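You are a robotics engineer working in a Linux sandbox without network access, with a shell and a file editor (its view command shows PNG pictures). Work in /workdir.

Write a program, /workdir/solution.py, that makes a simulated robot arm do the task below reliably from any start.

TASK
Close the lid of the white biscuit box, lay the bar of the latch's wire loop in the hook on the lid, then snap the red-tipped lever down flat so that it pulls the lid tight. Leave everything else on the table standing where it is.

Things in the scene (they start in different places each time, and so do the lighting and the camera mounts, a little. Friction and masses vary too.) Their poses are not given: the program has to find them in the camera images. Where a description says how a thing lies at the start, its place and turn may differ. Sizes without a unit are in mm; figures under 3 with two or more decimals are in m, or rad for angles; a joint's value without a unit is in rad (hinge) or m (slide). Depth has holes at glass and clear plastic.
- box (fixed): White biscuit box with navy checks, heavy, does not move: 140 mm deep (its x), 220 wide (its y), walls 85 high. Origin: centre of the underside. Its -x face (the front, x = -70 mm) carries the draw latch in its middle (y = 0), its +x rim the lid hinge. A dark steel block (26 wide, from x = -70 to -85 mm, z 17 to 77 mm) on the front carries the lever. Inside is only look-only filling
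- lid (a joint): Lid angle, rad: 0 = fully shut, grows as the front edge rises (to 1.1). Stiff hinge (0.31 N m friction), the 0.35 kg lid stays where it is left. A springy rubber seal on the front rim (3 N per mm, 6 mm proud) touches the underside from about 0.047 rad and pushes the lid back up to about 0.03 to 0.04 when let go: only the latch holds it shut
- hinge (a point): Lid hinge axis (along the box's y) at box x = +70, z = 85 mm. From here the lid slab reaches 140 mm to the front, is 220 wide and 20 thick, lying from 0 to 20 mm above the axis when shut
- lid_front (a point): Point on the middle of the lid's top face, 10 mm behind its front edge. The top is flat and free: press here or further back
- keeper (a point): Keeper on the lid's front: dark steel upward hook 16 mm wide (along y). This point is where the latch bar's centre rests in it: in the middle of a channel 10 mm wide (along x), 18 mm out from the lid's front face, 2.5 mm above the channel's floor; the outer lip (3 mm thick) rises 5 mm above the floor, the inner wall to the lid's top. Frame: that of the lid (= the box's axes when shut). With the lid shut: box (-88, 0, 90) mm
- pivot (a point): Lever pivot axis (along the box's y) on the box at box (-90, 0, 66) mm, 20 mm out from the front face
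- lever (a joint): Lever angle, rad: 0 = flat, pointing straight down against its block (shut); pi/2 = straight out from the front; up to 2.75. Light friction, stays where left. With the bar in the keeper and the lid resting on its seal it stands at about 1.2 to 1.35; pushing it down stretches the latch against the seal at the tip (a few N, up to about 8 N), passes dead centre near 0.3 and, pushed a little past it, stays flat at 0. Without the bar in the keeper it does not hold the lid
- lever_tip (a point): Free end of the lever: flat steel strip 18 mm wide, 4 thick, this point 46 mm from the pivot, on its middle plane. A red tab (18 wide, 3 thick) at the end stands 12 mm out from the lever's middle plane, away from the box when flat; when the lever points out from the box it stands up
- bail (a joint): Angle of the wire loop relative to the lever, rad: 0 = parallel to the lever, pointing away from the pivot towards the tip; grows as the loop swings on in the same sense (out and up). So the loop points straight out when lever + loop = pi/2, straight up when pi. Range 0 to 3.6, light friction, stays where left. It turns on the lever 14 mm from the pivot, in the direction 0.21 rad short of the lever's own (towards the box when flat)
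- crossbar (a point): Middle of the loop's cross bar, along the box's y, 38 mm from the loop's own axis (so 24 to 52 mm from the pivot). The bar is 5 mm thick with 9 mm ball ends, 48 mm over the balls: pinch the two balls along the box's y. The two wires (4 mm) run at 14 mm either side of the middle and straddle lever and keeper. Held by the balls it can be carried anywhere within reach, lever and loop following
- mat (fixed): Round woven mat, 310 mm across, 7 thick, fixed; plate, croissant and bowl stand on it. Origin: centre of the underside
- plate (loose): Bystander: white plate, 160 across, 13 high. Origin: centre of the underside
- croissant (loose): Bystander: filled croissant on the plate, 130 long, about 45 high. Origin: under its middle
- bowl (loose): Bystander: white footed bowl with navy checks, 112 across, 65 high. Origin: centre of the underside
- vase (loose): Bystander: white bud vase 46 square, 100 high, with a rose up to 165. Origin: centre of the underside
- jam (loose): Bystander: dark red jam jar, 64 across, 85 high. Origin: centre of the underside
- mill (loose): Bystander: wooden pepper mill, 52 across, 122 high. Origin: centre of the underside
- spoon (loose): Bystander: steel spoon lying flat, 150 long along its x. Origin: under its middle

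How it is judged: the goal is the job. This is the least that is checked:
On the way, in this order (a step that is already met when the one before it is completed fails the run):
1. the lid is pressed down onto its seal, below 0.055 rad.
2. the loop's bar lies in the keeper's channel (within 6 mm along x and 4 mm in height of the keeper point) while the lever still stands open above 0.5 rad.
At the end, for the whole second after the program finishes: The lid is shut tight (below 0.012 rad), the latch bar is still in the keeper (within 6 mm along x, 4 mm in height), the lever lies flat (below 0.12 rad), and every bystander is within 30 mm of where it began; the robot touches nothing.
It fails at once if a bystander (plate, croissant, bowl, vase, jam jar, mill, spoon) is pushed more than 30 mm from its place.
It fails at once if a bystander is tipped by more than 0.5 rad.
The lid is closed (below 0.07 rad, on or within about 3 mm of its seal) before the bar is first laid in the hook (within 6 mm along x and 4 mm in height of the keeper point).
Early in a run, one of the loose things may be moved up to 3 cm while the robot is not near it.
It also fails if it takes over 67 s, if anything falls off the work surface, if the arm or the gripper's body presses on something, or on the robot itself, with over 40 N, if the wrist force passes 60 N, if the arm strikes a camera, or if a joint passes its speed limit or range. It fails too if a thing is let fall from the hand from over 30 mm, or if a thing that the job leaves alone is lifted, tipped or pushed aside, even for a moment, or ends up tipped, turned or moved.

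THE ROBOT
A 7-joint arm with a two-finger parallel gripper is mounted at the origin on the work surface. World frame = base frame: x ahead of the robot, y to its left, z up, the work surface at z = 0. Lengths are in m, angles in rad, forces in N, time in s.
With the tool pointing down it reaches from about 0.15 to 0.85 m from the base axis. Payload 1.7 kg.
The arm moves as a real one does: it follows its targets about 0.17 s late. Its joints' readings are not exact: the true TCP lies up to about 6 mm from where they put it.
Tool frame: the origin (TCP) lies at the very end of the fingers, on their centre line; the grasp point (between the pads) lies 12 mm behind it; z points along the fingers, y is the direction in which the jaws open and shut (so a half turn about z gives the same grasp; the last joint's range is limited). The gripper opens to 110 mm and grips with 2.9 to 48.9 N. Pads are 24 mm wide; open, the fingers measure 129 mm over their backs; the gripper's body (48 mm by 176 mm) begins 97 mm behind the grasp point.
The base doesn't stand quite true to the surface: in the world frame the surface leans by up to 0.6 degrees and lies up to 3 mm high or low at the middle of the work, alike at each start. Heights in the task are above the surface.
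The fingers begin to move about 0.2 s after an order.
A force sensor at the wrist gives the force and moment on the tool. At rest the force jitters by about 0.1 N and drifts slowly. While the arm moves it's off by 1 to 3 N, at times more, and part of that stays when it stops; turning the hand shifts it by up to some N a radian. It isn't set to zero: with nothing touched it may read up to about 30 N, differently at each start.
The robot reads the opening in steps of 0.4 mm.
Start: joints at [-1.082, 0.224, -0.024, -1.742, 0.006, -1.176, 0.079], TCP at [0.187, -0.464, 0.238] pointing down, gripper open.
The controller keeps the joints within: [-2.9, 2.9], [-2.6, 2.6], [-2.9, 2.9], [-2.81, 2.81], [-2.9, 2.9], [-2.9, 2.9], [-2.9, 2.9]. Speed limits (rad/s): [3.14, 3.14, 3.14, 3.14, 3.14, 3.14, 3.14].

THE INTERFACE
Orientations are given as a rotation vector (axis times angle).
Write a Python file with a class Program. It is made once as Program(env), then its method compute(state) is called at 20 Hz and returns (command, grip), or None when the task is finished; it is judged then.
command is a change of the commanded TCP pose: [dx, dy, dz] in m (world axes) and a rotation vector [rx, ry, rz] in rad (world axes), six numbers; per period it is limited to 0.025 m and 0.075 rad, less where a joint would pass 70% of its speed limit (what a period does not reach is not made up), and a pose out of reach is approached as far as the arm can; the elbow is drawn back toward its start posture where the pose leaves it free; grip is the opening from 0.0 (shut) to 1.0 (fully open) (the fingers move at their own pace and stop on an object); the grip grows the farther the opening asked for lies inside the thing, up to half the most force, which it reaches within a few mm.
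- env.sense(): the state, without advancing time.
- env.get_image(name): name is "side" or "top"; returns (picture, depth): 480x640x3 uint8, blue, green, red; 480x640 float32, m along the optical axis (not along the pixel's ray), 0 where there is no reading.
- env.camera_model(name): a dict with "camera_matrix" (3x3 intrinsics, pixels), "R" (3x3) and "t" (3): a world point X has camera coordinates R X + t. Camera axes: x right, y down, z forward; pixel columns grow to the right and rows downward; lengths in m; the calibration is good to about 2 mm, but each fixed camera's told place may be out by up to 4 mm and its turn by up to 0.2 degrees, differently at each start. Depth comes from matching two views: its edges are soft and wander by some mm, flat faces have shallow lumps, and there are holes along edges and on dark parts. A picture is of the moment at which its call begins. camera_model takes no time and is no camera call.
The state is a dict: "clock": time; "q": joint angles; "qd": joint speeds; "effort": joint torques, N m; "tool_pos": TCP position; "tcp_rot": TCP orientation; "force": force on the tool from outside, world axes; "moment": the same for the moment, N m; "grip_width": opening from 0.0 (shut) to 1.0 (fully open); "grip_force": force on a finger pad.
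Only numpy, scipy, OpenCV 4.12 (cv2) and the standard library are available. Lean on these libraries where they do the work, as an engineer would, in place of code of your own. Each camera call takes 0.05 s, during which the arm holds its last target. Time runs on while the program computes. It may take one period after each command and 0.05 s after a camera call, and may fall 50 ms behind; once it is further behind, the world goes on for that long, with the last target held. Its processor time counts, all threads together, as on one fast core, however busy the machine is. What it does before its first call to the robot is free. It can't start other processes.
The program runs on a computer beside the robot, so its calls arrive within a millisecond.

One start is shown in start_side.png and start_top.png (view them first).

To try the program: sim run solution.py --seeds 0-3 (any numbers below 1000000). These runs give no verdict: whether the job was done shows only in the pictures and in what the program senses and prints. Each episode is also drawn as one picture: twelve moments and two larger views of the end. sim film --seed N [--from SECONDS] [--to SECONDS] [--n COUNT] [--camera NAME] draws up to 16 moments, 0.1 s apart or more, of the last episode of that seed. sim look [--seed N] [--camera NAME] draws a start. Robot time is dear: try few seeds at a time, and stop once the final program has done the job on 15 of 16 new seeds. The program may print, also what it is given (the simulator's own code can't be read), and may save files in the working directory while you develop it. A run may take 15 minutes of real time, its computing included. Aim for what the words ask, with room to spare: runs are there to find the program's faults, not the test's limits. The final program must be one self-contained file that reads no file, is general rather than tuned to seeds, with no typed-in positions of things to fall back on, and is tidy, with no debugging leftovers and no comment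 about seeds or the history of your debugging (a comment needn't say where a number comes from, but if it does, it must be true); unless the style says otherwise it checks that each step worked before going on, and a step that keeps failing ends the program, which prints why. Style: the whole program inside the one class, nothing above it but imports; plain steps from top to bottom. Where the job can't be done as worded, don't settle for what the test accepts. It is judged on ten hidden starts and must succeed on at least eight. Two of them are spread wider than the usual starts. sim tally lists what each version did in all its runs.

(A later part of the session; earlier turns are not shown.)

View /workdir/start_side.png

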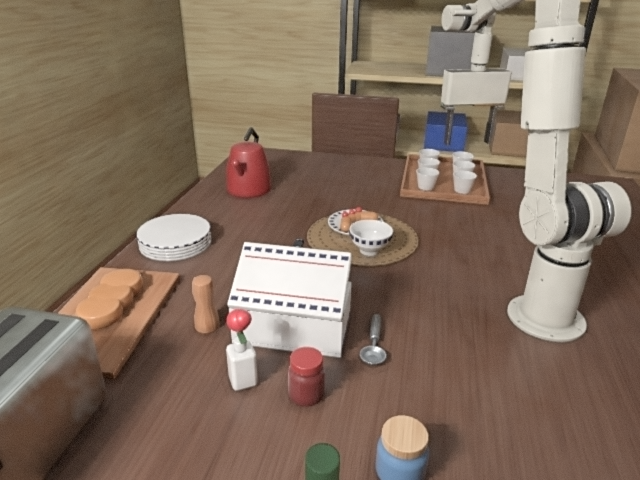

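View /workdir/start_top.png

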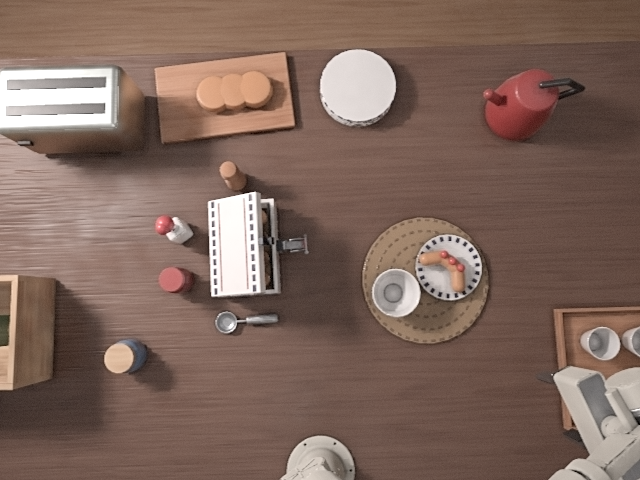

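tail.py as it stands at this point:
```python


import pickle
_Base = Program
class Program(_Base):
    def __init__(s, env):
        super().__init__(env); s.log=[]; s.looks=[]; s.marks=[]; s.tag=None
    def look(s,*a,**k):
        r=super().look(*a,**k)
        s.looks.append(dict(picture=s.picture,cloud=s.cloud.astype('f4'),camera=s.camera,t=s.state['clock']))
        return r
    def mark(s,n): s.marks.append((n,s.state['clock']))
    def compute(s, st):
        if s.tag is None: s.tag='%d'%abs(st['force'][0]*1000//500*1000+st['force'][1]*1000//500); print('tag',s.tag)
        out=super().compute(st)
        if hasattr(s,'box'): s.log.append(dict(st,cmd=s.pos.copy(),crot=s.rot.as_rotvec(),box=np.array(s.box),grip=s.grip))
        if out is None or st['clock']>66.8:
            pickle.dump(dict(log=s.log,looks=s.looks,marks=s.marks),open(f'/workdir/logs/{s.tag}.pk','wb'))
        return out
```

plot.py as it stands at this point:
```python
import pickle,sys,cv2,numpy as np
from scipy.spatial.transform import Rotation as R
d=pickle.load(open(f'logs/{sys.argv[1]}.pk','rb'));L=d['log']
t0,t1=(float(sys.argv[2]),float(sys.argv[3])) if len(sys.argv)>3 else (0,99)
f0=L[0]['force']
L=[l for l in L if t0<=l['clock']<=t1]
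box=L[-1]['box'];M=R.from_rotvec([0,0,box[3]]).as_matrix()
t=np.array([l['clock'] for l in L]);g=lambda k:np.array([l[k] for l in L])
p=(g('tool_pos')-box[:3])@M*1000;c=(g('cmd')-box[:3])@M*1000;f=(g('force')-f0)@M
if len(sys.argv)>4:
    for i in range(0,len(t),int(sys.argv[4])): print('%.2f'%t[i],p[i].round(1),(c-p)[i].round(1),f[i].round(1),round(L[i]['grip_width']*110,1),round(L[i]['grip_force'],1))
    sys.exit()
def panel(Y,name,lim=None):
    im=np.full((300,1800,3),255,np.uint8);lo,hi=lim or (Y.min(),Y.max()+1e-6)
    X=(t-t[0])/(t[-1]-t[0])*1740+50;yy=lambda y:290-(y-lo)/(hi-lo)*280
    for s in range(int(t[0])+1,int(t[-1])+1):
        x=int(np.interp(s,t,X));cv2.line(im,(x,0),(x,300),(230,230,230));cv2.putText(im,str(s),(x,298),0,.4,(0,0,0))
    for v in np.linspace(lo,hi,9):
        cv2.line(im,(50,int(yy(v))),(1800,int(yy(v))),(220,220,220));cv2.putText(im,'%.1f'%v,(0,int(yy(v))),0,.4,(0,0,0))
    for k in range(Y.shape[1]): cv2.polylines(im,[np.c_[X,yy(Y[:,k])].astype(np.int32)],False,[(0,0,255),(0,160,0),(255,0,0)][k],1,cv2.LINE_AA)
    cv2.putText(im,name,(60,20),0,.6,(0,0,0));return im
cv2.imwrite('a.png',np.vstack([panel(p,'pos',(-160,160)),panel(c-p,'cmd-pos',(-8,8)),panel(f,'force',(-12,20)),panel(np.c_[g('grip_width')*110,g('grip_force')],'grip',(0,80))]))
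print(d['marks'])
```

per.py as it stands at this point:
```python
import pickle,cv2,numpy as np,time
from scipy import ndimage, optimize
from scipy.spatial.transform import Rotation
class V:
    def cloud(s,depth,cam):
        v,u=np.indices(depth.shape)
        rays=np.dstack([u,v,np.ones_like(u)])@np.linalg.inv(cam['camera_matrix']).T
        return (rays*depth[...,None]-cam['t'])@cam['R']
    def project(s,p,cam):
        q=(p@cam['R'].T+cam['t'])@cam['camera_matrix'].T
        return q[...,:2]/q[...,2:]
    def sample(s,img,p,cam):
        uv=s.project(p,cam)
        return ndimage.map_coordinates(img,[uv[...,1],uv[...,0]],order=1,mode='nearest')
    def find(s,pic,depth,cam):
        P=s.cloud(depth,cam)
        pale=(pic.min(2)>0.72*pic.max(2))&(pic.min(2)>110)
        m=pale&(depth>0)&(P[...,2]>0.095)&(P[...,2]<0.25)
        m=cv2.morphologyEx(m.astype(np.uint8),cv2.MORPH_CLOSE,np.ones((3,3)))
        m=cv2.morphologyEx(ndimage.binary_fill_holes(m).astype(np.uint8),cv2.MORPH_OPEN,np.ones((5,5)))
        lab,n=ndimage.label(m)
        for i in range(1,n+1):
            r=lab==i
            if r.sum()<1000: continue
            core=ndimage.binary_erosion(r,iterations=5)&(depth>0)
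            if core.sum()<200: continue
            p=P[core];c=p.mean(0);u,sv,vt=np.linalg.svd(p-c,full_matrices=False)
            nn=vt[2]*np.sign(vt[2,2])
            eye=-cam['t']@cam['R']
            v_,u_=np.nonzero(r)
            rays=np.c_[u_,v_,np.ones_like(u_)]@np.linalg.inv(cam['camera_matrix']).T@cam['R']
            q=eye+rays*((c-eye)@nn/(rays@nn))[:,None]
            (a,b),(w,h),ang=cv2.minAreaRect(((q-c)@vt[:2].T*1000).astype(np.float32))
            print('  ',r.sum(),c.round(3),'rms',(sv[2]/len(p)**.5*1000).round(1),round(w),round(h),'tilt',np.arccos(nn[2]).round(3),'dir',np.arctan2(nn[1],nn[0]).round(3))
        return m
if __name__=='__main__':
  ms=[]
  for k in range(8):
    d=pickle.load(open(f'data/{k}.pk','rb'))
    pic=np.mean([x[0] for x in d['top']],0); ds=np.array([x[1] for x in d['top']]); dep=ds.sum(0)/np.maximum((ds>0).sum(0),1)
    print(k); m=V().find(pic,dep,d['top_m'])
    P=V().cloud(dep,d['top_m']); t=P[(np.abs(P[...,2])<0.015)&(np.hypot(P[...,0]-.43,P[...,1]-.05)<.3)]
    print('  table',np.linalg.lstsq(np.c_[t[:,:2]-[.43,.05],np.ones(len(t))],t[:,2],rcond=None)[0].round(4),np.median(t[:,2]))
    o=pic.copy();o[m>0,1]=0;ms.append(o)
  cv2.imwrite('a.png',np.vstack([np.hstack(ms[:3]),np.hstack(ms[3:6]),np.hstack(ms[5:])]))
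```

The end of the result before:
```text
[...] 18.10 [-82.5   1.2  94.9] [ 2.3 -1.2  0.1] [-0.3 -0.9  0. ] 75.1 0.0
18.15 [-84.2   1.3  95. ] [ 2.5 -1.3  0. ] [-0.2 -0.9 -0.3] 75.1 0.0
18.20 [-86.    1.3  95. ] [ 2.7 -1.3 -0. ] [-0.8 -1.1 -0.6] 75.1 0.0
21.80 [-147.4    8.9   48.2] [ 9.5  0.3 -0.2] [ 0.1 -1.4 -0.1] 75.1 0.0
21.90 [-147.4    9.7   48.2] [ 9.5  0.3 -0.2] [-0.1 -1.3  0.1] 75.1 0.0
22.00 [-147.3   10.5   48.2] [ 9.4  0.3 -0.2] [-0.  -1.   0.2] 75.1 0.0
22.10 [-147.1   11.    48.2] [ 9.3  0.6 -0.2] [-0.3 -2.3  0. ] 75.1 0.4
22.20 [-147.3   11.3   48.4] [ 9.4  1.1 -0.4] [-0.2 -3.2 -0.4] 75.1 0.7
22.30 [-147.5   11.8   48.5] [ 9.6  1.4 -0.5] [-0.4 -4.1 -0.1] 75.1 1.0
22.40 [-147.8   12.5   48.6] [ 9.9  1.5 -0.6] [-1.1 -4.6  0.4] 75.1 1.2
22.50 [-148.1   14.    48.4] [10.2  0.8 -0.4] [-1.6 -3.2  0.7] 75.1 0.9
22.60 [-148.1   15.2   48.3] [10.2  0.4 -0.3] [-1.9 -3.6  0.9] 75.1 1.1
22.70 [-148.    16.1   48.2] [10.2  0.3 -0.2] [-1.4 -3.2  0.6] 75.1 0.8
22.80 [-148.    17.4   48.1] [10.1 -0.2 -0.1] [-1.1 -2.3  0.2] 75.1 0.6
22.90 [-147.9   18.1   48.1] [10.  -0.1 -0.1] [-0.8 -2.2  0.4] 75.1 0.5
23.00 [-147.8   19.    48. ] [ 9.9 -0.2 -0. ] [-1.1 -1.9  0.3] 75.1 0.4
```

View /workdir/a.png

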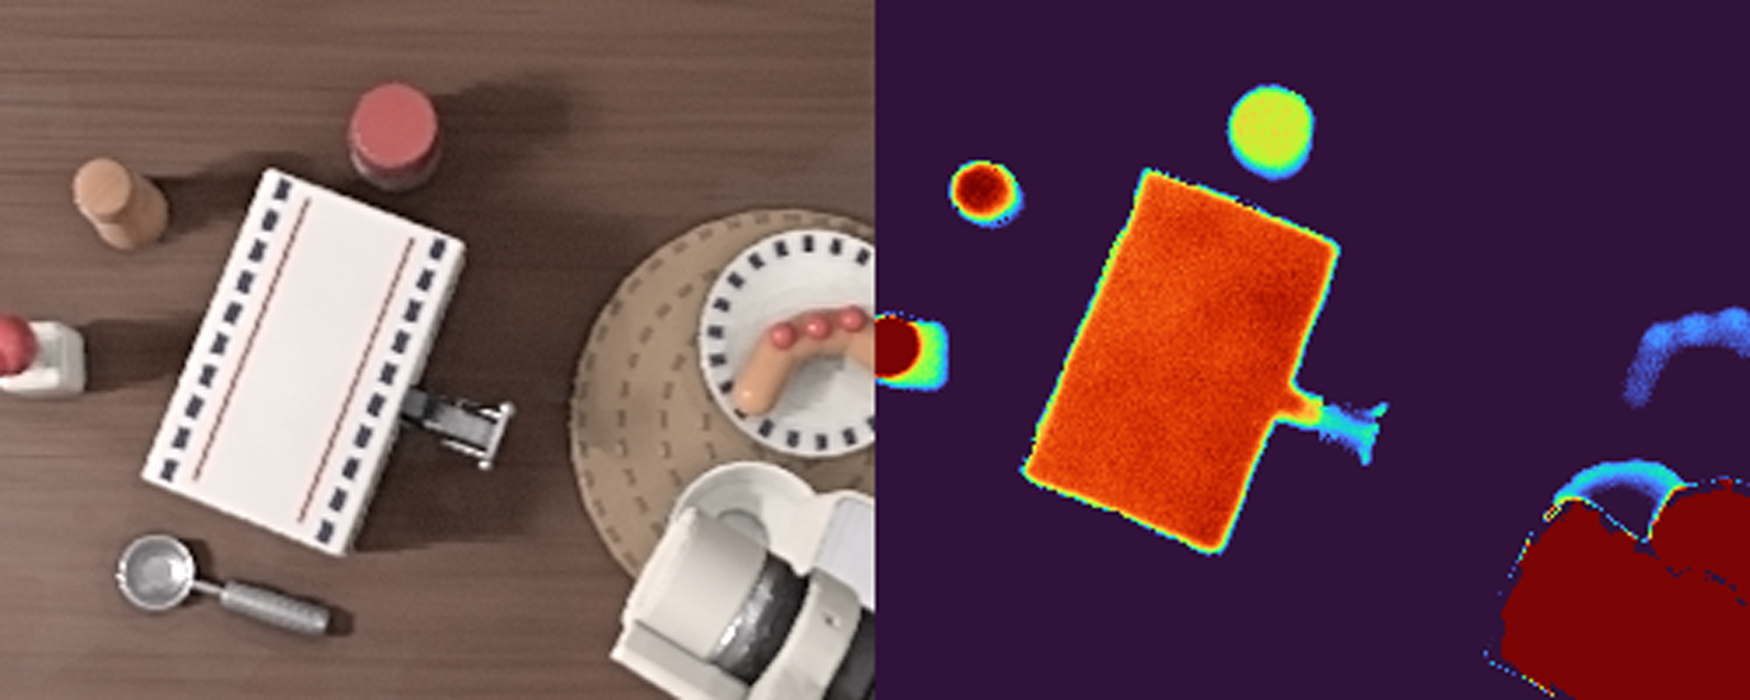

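```bash
cd /workdir; cat > solution.py <<'E'
import cv2
import numpy as np
from scipy import ndimage
from scipy.spatial.transform import Rotation


class Program:
    """Shuts the biscuit box, hooks the latch's loop on the lid and snaps the lever flat.

    Points are in the box's frame (x into the box, z up), in metres. The top camera gives that
    frame to some millimetres; touching the lid and the loop removes the rest of the error.
    """

    DT = 0.05
    TRIES = 3
    X, Y, Z = np.eye(3)

    STROKE = 0.110       # the jaws' full opening
    HALF_PAD = 0.012
    STRADDLE = 0.076     # opening with which the fingers pass either side of the bar
    BAR_LENGTH = 0.048
    BAR_TO_TCP = np.array([-0.002, 0.0, -0.012])  # off centre, to keep the pads clear of the lid
    LEAN = 0.7           # of the hand while it pushes the lever

    FRONT = -0.070
    PIVOT = np.array([-0.090, 0.0, 0.066])
    SEAL_ANGLE = 0.047   # lid angle at which the seal first touches
    SEAL_RATE = 3300.0   # N/m, as felt where the lid is pressed
    PRESS_RADIUS = 0.122

    def __init__(self, env):
        self.env = env
        self.steps = self.run()

    def compute(self, state):
        self.state = state
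        return next(self.steps, None)

    # The job. Each step returns None if it worked, otherwise what went wrong.

    def run(self):
        self.pos = np.array(self.state["tool_pos"])                # commanded pose
        self.rot = Rotation.from_rotvec(self.state["tcp_rot"])
        self.grip = 0.0
        self.shift = np.zeros(3)   # where the arm feels the box, less where the camera sees it
        for step in (self.find_box, self.close_lid, self.feel_front, self.pinch_bar,
                     self.hook_bar, self.let_go, self.snap_lever):
            for _ in range(self.TRIES):
                fault = yield from step()
                if fault is None:
                    break
                print(f"{step.__name__}: {fault}")
            else:
                print(f"Stopped, {step.__name__} keeps failing: {fault}")
                return
        print("The lid is shut and latched.")

    def find_box(self):
        yield from self.wait(0.1)
        self.look()
        found = self.see_open_lid()
        if found is None:
            return "no open lid of the right size in view"
        self.box, self.lid = found
        self.log('box', self.box, self.lid)

    def close_lid(self):
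        # The shut fingers' front edge follows the lid's arc, then presses it into the seal.
        arc = self.on_lid(np.linspace(self.lid + 0.2, 0.16, 20), self.PRESS_RADIUS)
        arc += self.HALF_PAD * self.X
        yield from self.move([arc[0, 0], 0, max(arc[0, 2] + 0.02, 0.24)], 0.28, self.hand(0))
        yield from self.settle()
        yield from self.move(arc[0], 0.12)
        yield from self.move(arc, 0.07, guard=15)
        yield from self.settle()
        free = self.force()
        pressed = yield from self.touch(-self.Z, 0.030, 9, 0.012)
        yield from self.wait(0.3)
        squeeze = (self.force() - free)[2] / self.SEAL_RATE
        height = self.on_lid(self.SEAL_ANGLE, self.PRESS_RADIUS)[2] - squeeze
        error = self.here()[2] - height
        self.log('dz', error, squeeze)
        yield from self.move(self.aim() + 0.06 * self.Z, 0.12)
        yield from self.stand_back()
        self.lid = self.see_lid_angle()
        self.log('lid', self.lid)
        if not pressed or abs(error) > 0.012 or self.lid > 0.07:
            return f"the lid is not on its seal, it stands at {self.lid:.2f} rad"
        self.shift[2] = error
        self.fit_box_to_edges()
        self.lid_on_seal = self.see_lid_angle()
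        self.log('box', self.box, self.lid_on_seal)

    def feel_front(self):
        # The fingers touch the lid's front face either side of the keeper.
        self.grip = self.STRADDLE / self.STROKE
        contact = self.FRONT - self.HALF_PAD
        yield from self.move([contact - 0.020, 0, 0.16], 0.25, self.hand(0))
        yield from self.move([contact - 0.016, 0, 0.095], 0.1, guard=10)
        yield from self.settle()
        touched = yield from self.touch(self.X, 0.030, 2.5, 0.012)
        error = self.here()[0] - contact
        self.log('dx', error)
        yield from self.move(self.aim() - 0.010 * self.X, 0.05)
        if not touched or abs(error) > 0.014:
            yield from self.move(self.aim() + 0.06 * self.Z, 0.12)
            return "the lid's front is not where it was seen"
        self.shift[0] += error

    def pinch_bar(self):
        self.bar = self.see_bar()
        self.log('bar', self.bar)
        if self.bar is not None:
            grasp = self.bar + self.BAR_TO_TCP
            yield from self.move([grasp[0], 0, self.aim()[2]], 0.1)
            yield from self.move(grasp, 0.07, guard=8)
            yield from self.settle()
            # One finger finds its ball, so that both can close on the bar together.
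            play = (self.STRADDLE - self.BAR_LENGTH) / 2
            if (yield from self.touch(self.Y, 2 * play, 2, 0.012)):
                self.shift[1] += self.here()[1] - play
                self.log('dy', self.shift[1])
                yield from self.move(grasp, 0.04)
                yield from self.settle()
                self.grip = (self.BAR_LENGTH - 0.004) / self.STROKE
                yield from self.wait(0.8)
                self.log('width', self.state["grip_width"] * self.STROKE, self.state["grip_force"])
                if self.holding():
                    return None
        self.grip = self.STRADDLE / self.STROKE
        yield from self.wait(0.5)
        yield from self.move([self.aim()[0], 0, 0.16], 0.12)
        yield from self.stand_back()
        yield from self.move([-0.12, 0, 0.16], 0.25)
        return "the bar is not in view" if self.bar is None else "the fingers missed the bar's balls"

    def hook_bar(self):
        # The bar swings about the pivot, well inside its reach, to a point over the hook.
        offset = self.aim() - self.BAR_TO_TCP - self.PIVOT
        angles = np.linspace(np.arctan2(-offset[0], -offset[2]) % (2 * np.pi), np.pi, 25)
        radii = np.interp(np.arange(25), [0, 10], [np.hypot(offset[0], offset[2]), 0.042])
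        yield from self.move(self.about_pivot(angles, radii) + self.BAR_TO_TCP, 0.04, guard=8)
        yield from self.settle()
        # Down onto floor or lip, in to the inner wall, down to the floor, out to the lip.
        yield from self.touch(-self.Z, 0.020, 2, 0.010)
        self.log('down', self.here() - self.BAR_TO_TCP)
        yield from self.move(self.here() + 0.002 * self.Z, 0.02)
        yield from self.wait(0.3)
        wall = yield from self.touch(self.X, 0.012, 2, 0.008)
        inner = self.here()
        self.log('wall', self.here() - self.BAR_TO_TCP)
        yield from self.move(inner - 0.002 * self.X, 0.02)
        yield from self.wait(0.3)
        floor = yield from self.touch(-self.Z, 0.012, 2, 0.008)
        seat = self.here()
        self.log('floor', self.here() - self.BAR_TO_TCP)
        yield from self.move(seat + 0.001 * self.Z, 0.02)
        yield from self.wait(0.3)
        lip = yield from self.touch(-self.X, 0.008, 2, 0.008)
        self.log('lip', self.here() - self.BAR_TO_TCP, wall, floor, lip)
        play = inner[0] - self.here()[0]
        if not self.holding():
            return "the bar slipped from the fingers"
        if not (wall and floor and lip and 0.003 < play < 0.008):
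            yield from self.move(self.here() + 0.009 * self.Z, 0.03, guard=8)
            return "the bar does not feel the hook's wall, floor and lip"
        yield from self.move([inner[0] - play / 2, seat[1], seat[2]], 0.02)
        yield from self.wait(0.3)

    def let_go(self):
        self.grip = self.STRADDLE / self.STROKE
        yield from self.wait(0.6)
        if self.state["grip_width"] * self.STROKE < self.BAR_LENGTH + 0.01:
            return "the fingers do not open"
        yield from self.move(self.aim() + 0.045 * self.Z, 0.1)

    def snap_lever(self):
        # The ends of the shut fingers ride the red tab round its arc, then press it home.
        self.grip = 0.0
        arc = self.about_pivot(np.linspace(2.15, 0.6, 25), 0.046)
        yield from self.move(arc[0] + [-0.01, 0, 0.035], 0.2, self.hand(self.LEAN))
        yield from self.settle()
        free = self.force()
        yield from self.move(arc[0], 0.1, guard=10)
        yield from self.move(arc, 0.03, guard=20)
        home = self.about_pivot(0.25, 0.046)
        pressed = yield from self.touch(home - arc[-1], 0.028, 12, 0.012, free)
        self.log('home', self.here(), pressed)
        yield from self.move(self.here() + [-0.03, 0, 0.02], 0.08)
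        yield from self.move([-0.16, 0, 0.16], 0.2)
        yield from self.stand_back()
        self.log('final lid', self.see_lid_angle(), self.lid_on_seal)

    # Frames and geometry

    def turn(self):
        return Rotation.from_rotvec(self.box[3] * self.Z)

    def to_world(self, points):
        return np.asarray(points) @ self.turn().as_matrix().T + self.box[:3]

    def to_box(self, points):
        return (np.asarray(points) - self.box[:3]) @ self.turn().as_matrix()

    @staticmethod
    def on_lid(angle, radius, y=0.0):
        """Points of the lid's top face, `radius` along the lid from its hinge edge."""
        angle, radius, y = np.broadcast_arrays(angle, radius, y)
        cos, sin = np.cos(angle), np.sin(angle)
        return np.stack([0.070 - radius * cos + 0.020 * sin, y,
                         0.085 + radius * sin + 0.020 * cos], -1)

    def about_pivot(self, angle, radius):
        """Points round the lever's pivot; the angle is counted as the lever's is."""
        return self.PIVOT - np.stack([radius * np.sin(angle), 0 * angle, radius * np.cos(angle)], -1)

    def hand(self, lean):
        """The nearer orientation with jaws along the box's y, fingers leaning toward the box."""
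        options = [self.turn() * Rotation.from_euler("xzy", [np.pi, spin, -lean])
                   for spin in (0, np.pi)]
        return min(options, key=lambda option: (option * self.rot.inv()).magnitude())

    # The arm's senses

    def here(self):
        return self.to_box(self.state["tool_pos"]) - self.shift

    def aim(self):
        return self.to_box(self.pos) - self.shift

    def force(self):
        return self.turn().inv().apply(self.state["force"])

    def holding(self):
        width = self.state["grip_width"] * self.STROKE
        return abs(width - self.BAR_LENGTH) < 0.003 and self.state["grip_force"] > 2

    # Motion

    def command(self, point, rot):
        pos = self.to_world(point + self.shift)
        change = np.r_[pos - self.pos, (rot * self.rot.inv()).as_rotvec()]
        self.pos, self.rot = pos, rot
        return change, self.grip

    def wait(self, seconds):
        for _ in range(round(seconds / self.DT)):
            yield np.zeros(6), self.grip

    def settle(self):
        """Lets the free arm come to rest, then makes up whatever the controller left out."""
        yield from self.wait(0.45)
        point, rot = self.aim(), self.rot
        reached = Rotation.from_rotvec(self.state["tcp_rot"])
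        if np.linalg.norm(self.here() - point) > 0.002 or (rot * reached.inv()).magnitude() > 0.01:
            yield from self.wait(0.2)
            self.log('resync', self.here() - point, (rot * reached.inv()).magnitude())
            self.pos = np.array(self.state["tool_pos"])
            self.rot = Rotation.from_rotvec(self.state["tcp_rot"])
            yield from self.move(point, 0.05, rot)
            yield from self.wait(0.4)

    def move(self, points, speed, rot=None, guard=np.inf):
        """Goes smoothly through the points; stops short if the force changes by `guard`."""
        path = np.vstack([self.aim(), points])
        along = np.r_[0, np.cumsum(np.linalg.norm(np.diff(path, axis=0), axis=1))]
        first, free = self.rot, self.force()
        swing = np.zeros(3) if rot is None else (rot * first.inv()).as_rotvec()
        count = int(max(along[-1] / speed, np.linalg.norm(swing) / 0.7, 0.2) / self.DT) + 1
        for share in (1 - np.cos(np.linspace(0, np.pi, count + 1)[1:])) / 2:
            point = np.array([np.interp(share * along[-1], along, axis) for axis in path.T])
            yield self.command(point, Rotation.from_rotvec(share * swing) * first)
            if np.linalg.norm(self.force() - free) > guard:
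                self.log('guard', self.here(), self.force() - free)
                yield self.command(self.here(), self.rot)
                return

    def touch(self, direction, reach, limit, speed, free=None):
        """Creeps on until something pushes back with `limit` newtons; tells whether it did."""
        direction = direction / np.linalg.norm(direction)
        free = self.force() if free is None else free
        felt = 0
        for _ in range(int((reach / speed + 0.2) / self.DT)):
            yield self.command(self.aim() + direction * speed * self.DT, self.rot)
            felt = felt + 1 if (free - self.force()) @ direction > limit else 0
            if felt == 2:
                return True
        return False

    def stand_back(self):
        """Takes the arm out of the top camera's view of the box, and looks."""
        bearing = np.arctan2(self.box[1], self.box[0]) - 0.7
        yield from self.move(self.to_box([0.47 * np.cos(bearing), 0.47 * np.sin(bearing), 0.22]), 0.25)
        yield from self.wait(0.2)
        self.look()

    # Vision

    def look(self):
        """Averages a few top pictures into one picture and one cloud of world points."""
        self.camera = self.env.camera_model("top")
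        pictures, depths = map(np.array, zip(*[self.env.get_image("top") for _ in range(4)]))
        self.picture = pictures.mean(0, dtype=np.float32)
        depth = depths.sum(0) / np.maximum((depths > 0).sum(0), 1)
        depth[depth == 0] = np.nan
        row, column = np.indices(depth.shape)
        unproject = np.linalg.inv(self.camera["camera_matrix"]).T @ self.camera["R"]
        self.eye = -self.camera["t"] @ self.camera["R"]
        self.cloud = self.eye + np.dstack([column, row, np.ones_like(row)]) @ unproject * depth[..., None]

    def brightness(self, points):
        """The picture's blue, in which white and steel stand out from wood, at box points."""
        seen = self.to_world(points) @ self.camera["R"].T + self.camera["t"]
        pixels = seen @ self.camera["camera_matrix"].T / seen[..., 2:]
        return ndimage.map_coordinates(self.picture[..., 0], [pixels[..., 1], pixels[..., 0]], order=1)

    def points_within(self, low, high):
        points = self.to_box(self.cloud.reshape(-1, 3))
        return points[((points > low) & (points < high)).all(1)]

    def see_open_lid(self):
        """The box's pose (x, y, z, yaw) and the lid's angle, from the lid's white sloping top."""
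        darkest, brightest = self.picture.min(2), self.picture.max(2)
        height = self.cloud[..., 2]
        white = (darkest > 0.7 * brightest) & (darkest > 80) & (height > 0.095) & (height < 0.25)
        white = ndimage.binary_fill_holes(ndimage.binary_closing(white, np.ones((3, 3))))
        labels, _ = ndimage.label(ndimage.binary_opening(white, np.ones((5, 5))))
        for label in np.flatnonzero(np.bincount(labels.ravel())[1:] > 1500) + 1:
            patch = (labels == label) & np.isfinite(height)
            core = self.cloud[ndimage.binary_erosion(labels == label, iterations=5) & patch]
            if len(core) < 300:
                continue
            centre = core.mean(0)
            axes = np.linalg.svd(core - centre, full_matrices=False)[2]
            normal = axes[2] * np.sign(axes[2, 2])
            angle = np.arccos(normal[2])
            flat = (self.cloud[patch] - centre) @ axes[:2].T
            size = sorted(cv2.minAreaRect(flat.astype(np.float32))[1])
            near = np.linalg.norm(self.cloud[..., :2] - centre[:2], axis=2) < 0.25
            table = np.median(height[near & (np.abs(height) < 0.015)])
            rise = centre[2] - table - self.on_lid(angle, 0.070)[2]
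            self.log('cand', size, angle, rise)
            if angle > 0.1 and np.allclose(size, [0.140, 0.220], atol=0.035) and abs(rise) < 0.025:
                yaw = np.arctan2(normal[1], normal[0])
                # A steep lid's height tells how far from the hinge it is; a shallow one's does not.
                middle = self.on_lid(angle, 0.070 + np.clip(rise * np.sin(angle) / 0.25, 0, rise / np.sin(angle) if rise > 0 else 0))
                origin = centre - Rotation.from_rotvec(yaw * self.Z).apply(middle)
                return np.array([origin[0], origin[1], table, yaw]), angle
        return None

    def see_lid_angle(self):
        points = self.points_within([-0.050, -0.085, 0.09], [0.050, 0.085, 0.25])
        return np.arctan(-np.polyfit(points[:, 0], points[:, 2], 1)[0])

    def fit_box_to_edges(self):
        """Refines the box's pose on the outline of the closed lid."""
        top = self.points_within([-0.050, -0.085, 0.09], [0.050, 0.085, 0.13])
        self.box[2] += np.median(top[:, 2]) - self.on_lid(0.035, 0.070)[2]
        self.shift[2] -= np.median(top[:, 2]) - self.on_lid(0.035, 0.070)[2]
        for span in (0.020, 0.008, 0.005):
            out = np.arange(-span, span, 0.00025)
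            rows, gaps = [], []
            for side in (-1, 1):
                for y in (-0.08, -0.045, 0.045, 0.08):
                    along = y + np.linspace(-0.018, 0.018, 15)[:, None]
                    rows.append([side, 0, -side * y])
                    gaps.append(self.edge(self.on_lid(0.035, 0.070 - side * (0.070 + out), along), out))
                for x in (-0.02, 0.02):
                    along = 0.070 - x + np.linspace(-0.018, 0.018, 15)[:, None]
                    rows.append([0, side, side * x])
                    gaps.append(self.edge(self.on_lid(0.035, along, side * (0.110 + out)), out))
            dx, dy, dyaw = np.linalg.lstsq(np.array(rows), np.array(gaps), rcond=None)[0]
            self.log('gaps', np.array(gaps) * 1000)
            self.box = np.r_[self.to_world([dx, dy, 0]), self.box[3] + dyaw]

    def edge(self, strip, out):
        """Where a strip of points, running outward, darkens most."""
        slope = ndimage.gaussian_filter1d(self.brightness(strip).mean(0), 4, order=1, mode="nearest")
        return out[np.argmin(slope)]

    def see_bar(self):
        """The middle of the loop's bar: a bright line that ends, either side, in a raised ball."""
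        points = self.points_within([-0.152, -0.030, 0.020], [-0.100, 0.030, 0.125])
        if len(points) < 30:
            return None
        xs = np.arange(-0.155, -0.095, 0.0005)
        x, y = np.meshgrid(xs, np.linspace(-0.022, 0.022, 23))
        bar = np.array([0, 0, np.percentile(points[:, 2], 75)])
        for _ in range(2):
            patch = self.brightness(np.dstack([x, y, np.full_like(x, bar[2])]))
            ridge = -ndimage.gaussian_filter1d(patch, 4, order=2, axis=1, mode="nearest")
            score = np.minimum(ridge[np.abs(y[:, 0]) > 0.017].mean(0), ridge.mean(0))
            bar[0] = xs[np.argmax(score)]
            close = points[np.abs(points[:, 0] - bar[0]) < 0.005]
            if len(close) < 15:
                return None
            bar[2] = np.percentile(close[:, 2], 85)
        self.log('score', score.max(), score[np.abs(xs - bar[0]) > 0.006].max(), len(close))
        return bar if 0.020 < np.linalg.norm(bar - self.PIVOT) < 0.058 else None
E
cat >> tail.py <<'E'
    def log(s,n,*a):
        print('%.1f'%s.state['clock'],n,*[np.round(x,4).tolist() for x in a])
E
sed -i 's/s\.log=\[\]/s.rec=[]/; s/s\.log\.append/s.rec.append/; s/log=s\.log/log=s.rec/; s/grip=s.grip))/grip=s.grip,shift=s.shift.copy()))/; s/t=s.state\[.clock.\]))/t=s.state["clock"]))/' tail.py
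sed -i "s/p=(g('tool_pos')-box\[:3\])@M\*1000;c=(g('cmd')-box\[:3\])@M\*1000/sh=L[-1]['shift']*1000;p=(g('tool_pos')-box[:3])@M*1000-sh;c=(g('cmd')-box[:3])@M*1000-sh/" plot.py
cat solution.py tail.py > dev.py; sim run dev.py --seeds 0
```

```text
seed 0: stopped at 22.27 s: the program stopped with an error, or used up its computing time (22.27 s, 0.07 s of it while the program computed)
  peaks (forces smoothed over 0.04 s; joint_speed as a share of its limit): {'wrist_N': 17.46, 'joint_speed': 0.52}
  printed:
    Traceback (most recent call last):
      File "/workdir/dev.py", line 414, in compute
        out=super().compute(st)
      File "/workdir/dev.py", line 37, in compute
        return next(self.steps, None)
      File "/workdir/dev.py", line 49, in run
        fault = yield from step()
                ^^^^^^^^^^^^^^^^^
      File "/workdir/dev.py", line 160, in hook_bar
        self.log('lip', self.here() - self.BAR_TO_TCP, wall, floor, lip)
        ~~~~~~~~^^^^^^^^^^^^^^^^^^^^^^^^^^^^^^^^^^^^^^^^^^^^^^^^^^^^^^^^
      File "/workdir/dev.py", line 420, in log
        print('%.1f'%s.state['clock'],n,*[np.round(x,4).tolist() for x in a])
                                          ~~~~~~~~^^^^^
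    numpy._core._exceptions._UFuncOutputCastingError: Cannot cast ufunc 'multiply' output from dtype('float64') to dtype('bool') with casting rule 'same_kind'
    tag 17034
    0.1 cand [0.1939, 0.3039] 0.1124 0.069
    0.1 cand [0.1511, 0.2314] 0.7094 0.0107
    0.1 box [0.4878, 0.0447, 0.0006, 1.2077] 0.7094
    6.9 dz 0.0038 0.005
    8.9 lid 0.0386
    8.9 gaps [-0.5, -18.75, 0.0, 0.0, 1.5, 1.25, 0.75, 0.5, 0.25, 0.25, -0.75, -0.5]
    8.9 gaps [4.25, 3.5, 1.5, 0.5, 0.0, 0.75, -4.0, -3.25, -1.0, -0.25, 0.75, 0.0]
    8.9 gaps [0.25, 0.0, 0.25, 0.0, 0.5, 0.25, 0.25, 0.0, 0.25, 0.25, 0.25, 0.5]
    8.9 box [0.4889, 0.0447, 0.0013, 1.2109] 0.0384
    13.0 dx 0.0031
    13.3 score 2.278700113296509 0.12219999730587006 80
    13.3 bar [-0.1365, 0.0, 0.0647]
    16.2 dy -0.0017
    17.9 width 0.0455 24.45
    18.7 guard [-0.1295, -0.0004, 0.0742] [3.4306, -3.7596, -6.3099]
    19.5 down [-0.1285, -0.0006, 0.0853]
    20.4 wall [-0.1274, -0.0004, 0.0864]
    21.3 floor [-0.1277, -0.0006, 0.0861]
seed 0 drawn, picture: /workdir/pics/film_10_0.png
1 run
```

```bash
cd /workdir; sed -i 's/np.round(x,4)/np.round(np.array(x,float),4)/' tail.py
python3 - <<'E'
s=open('solution.py').read()
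s=s.replace("self.BAR_LENGTH - 0.004) / self.STROKE","self.BAR_LENGTH - 0.0015) / self.STROKE")
s=s.replace("from scipy import ndimage","from scipy import ndimage, optimize")
s=s.replace("""            dx, dy, dyaw = np.linalg.lstsq(np.array(rows), np.array(gaps), rcond=None)[0]
""","""            dx, dy, dyaw = optimize.least_squares(lambda step: np.dot(rows, step) - gaps, np.zeros(3),
                                                  loss="soft_l1", f_scale=0.0005).x
""")
s=s.replace("+ self.BAR_TO_TCP, 0.04, guard=8)","+ self.BAR_TO_TCP, 0.04, guard=12)")
open('solution.py','w').write(s)
E
cat solution.py tail.py > dev.py; sim run dev.py --seeds 0; python3 plot.py 17034 13 60
```

View /workdir/a.png

```text
seed 0: ran (35.67 s, 0.07 s of it while the program computed)
  peaks (forces smoothed over 0.04 s; joint_speed as a share of its limit): {'wrist_N': 22.09, 'joint_speed': 0.52}
  printed:
    tag 17034
    0.1 cand [0.1939, 0.3039] 0.1124 0.069
    0.1 cand [0.1511, 0.2314] 0.7094 0.0107
    0.1 box [0.4878, 0.0447, 0.0006, 1.2077] 0.7094
    6.9 dz 0.0038 0.005
    8.9 lid 0.0386
    8.9 gaps [-0.5, -18.75, 0.0, 0.0, 1.5, 1.25, 0.75, 0.5, 0.25, 0.25, -0.75, -0.5]
    8.9 gaps [0.25, 0.25, 0.25, 0.25, 0.5, 0.5, 0.0, -0.25, 0.25, 0.0, 0.25, 0.25]
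    8.9 gaps [0.0, 0.0, 0.0, 0.0, 0.25, 0.25, 0.25, 0.0, 0.25, 0.25, 0.5, 0.5]
    8.9 box [0.4888, 0.0447, 0.0013, 1.2111] 0.0384
    13.0 dx 0.0031
    13.3 score 2.279 0.1173 80.0
    13.3 bar [-0.1365, 0.0, 0.0647]
    16.2 dy -0.0017
    17.9 width 0.0466 2.4941
    19.3 guard [-0.1044, 0.0004, 0.0936] [-1.3553, -3.8011, -14.0939]
    20.0 down [-0.1022, 0.0002, 0.1057]
    21.4 wall [-0.0997, 0.0008, 0.1063]
    22.3 floor [-0.1019, 0.0004, 0.106]
    23.8 lip [-0.1076, 0.0005, 0.1064] 1.0 1.0 1.0
    32.0 home [-0.0962, -0.0005, 0.0182] 1.0
    34.2 final lid 0.0373 0.0384
    The lid is shut and latched.
seed 0 drawn, picture: /workdir/pics/film_11_0.png
1 run
[]
```

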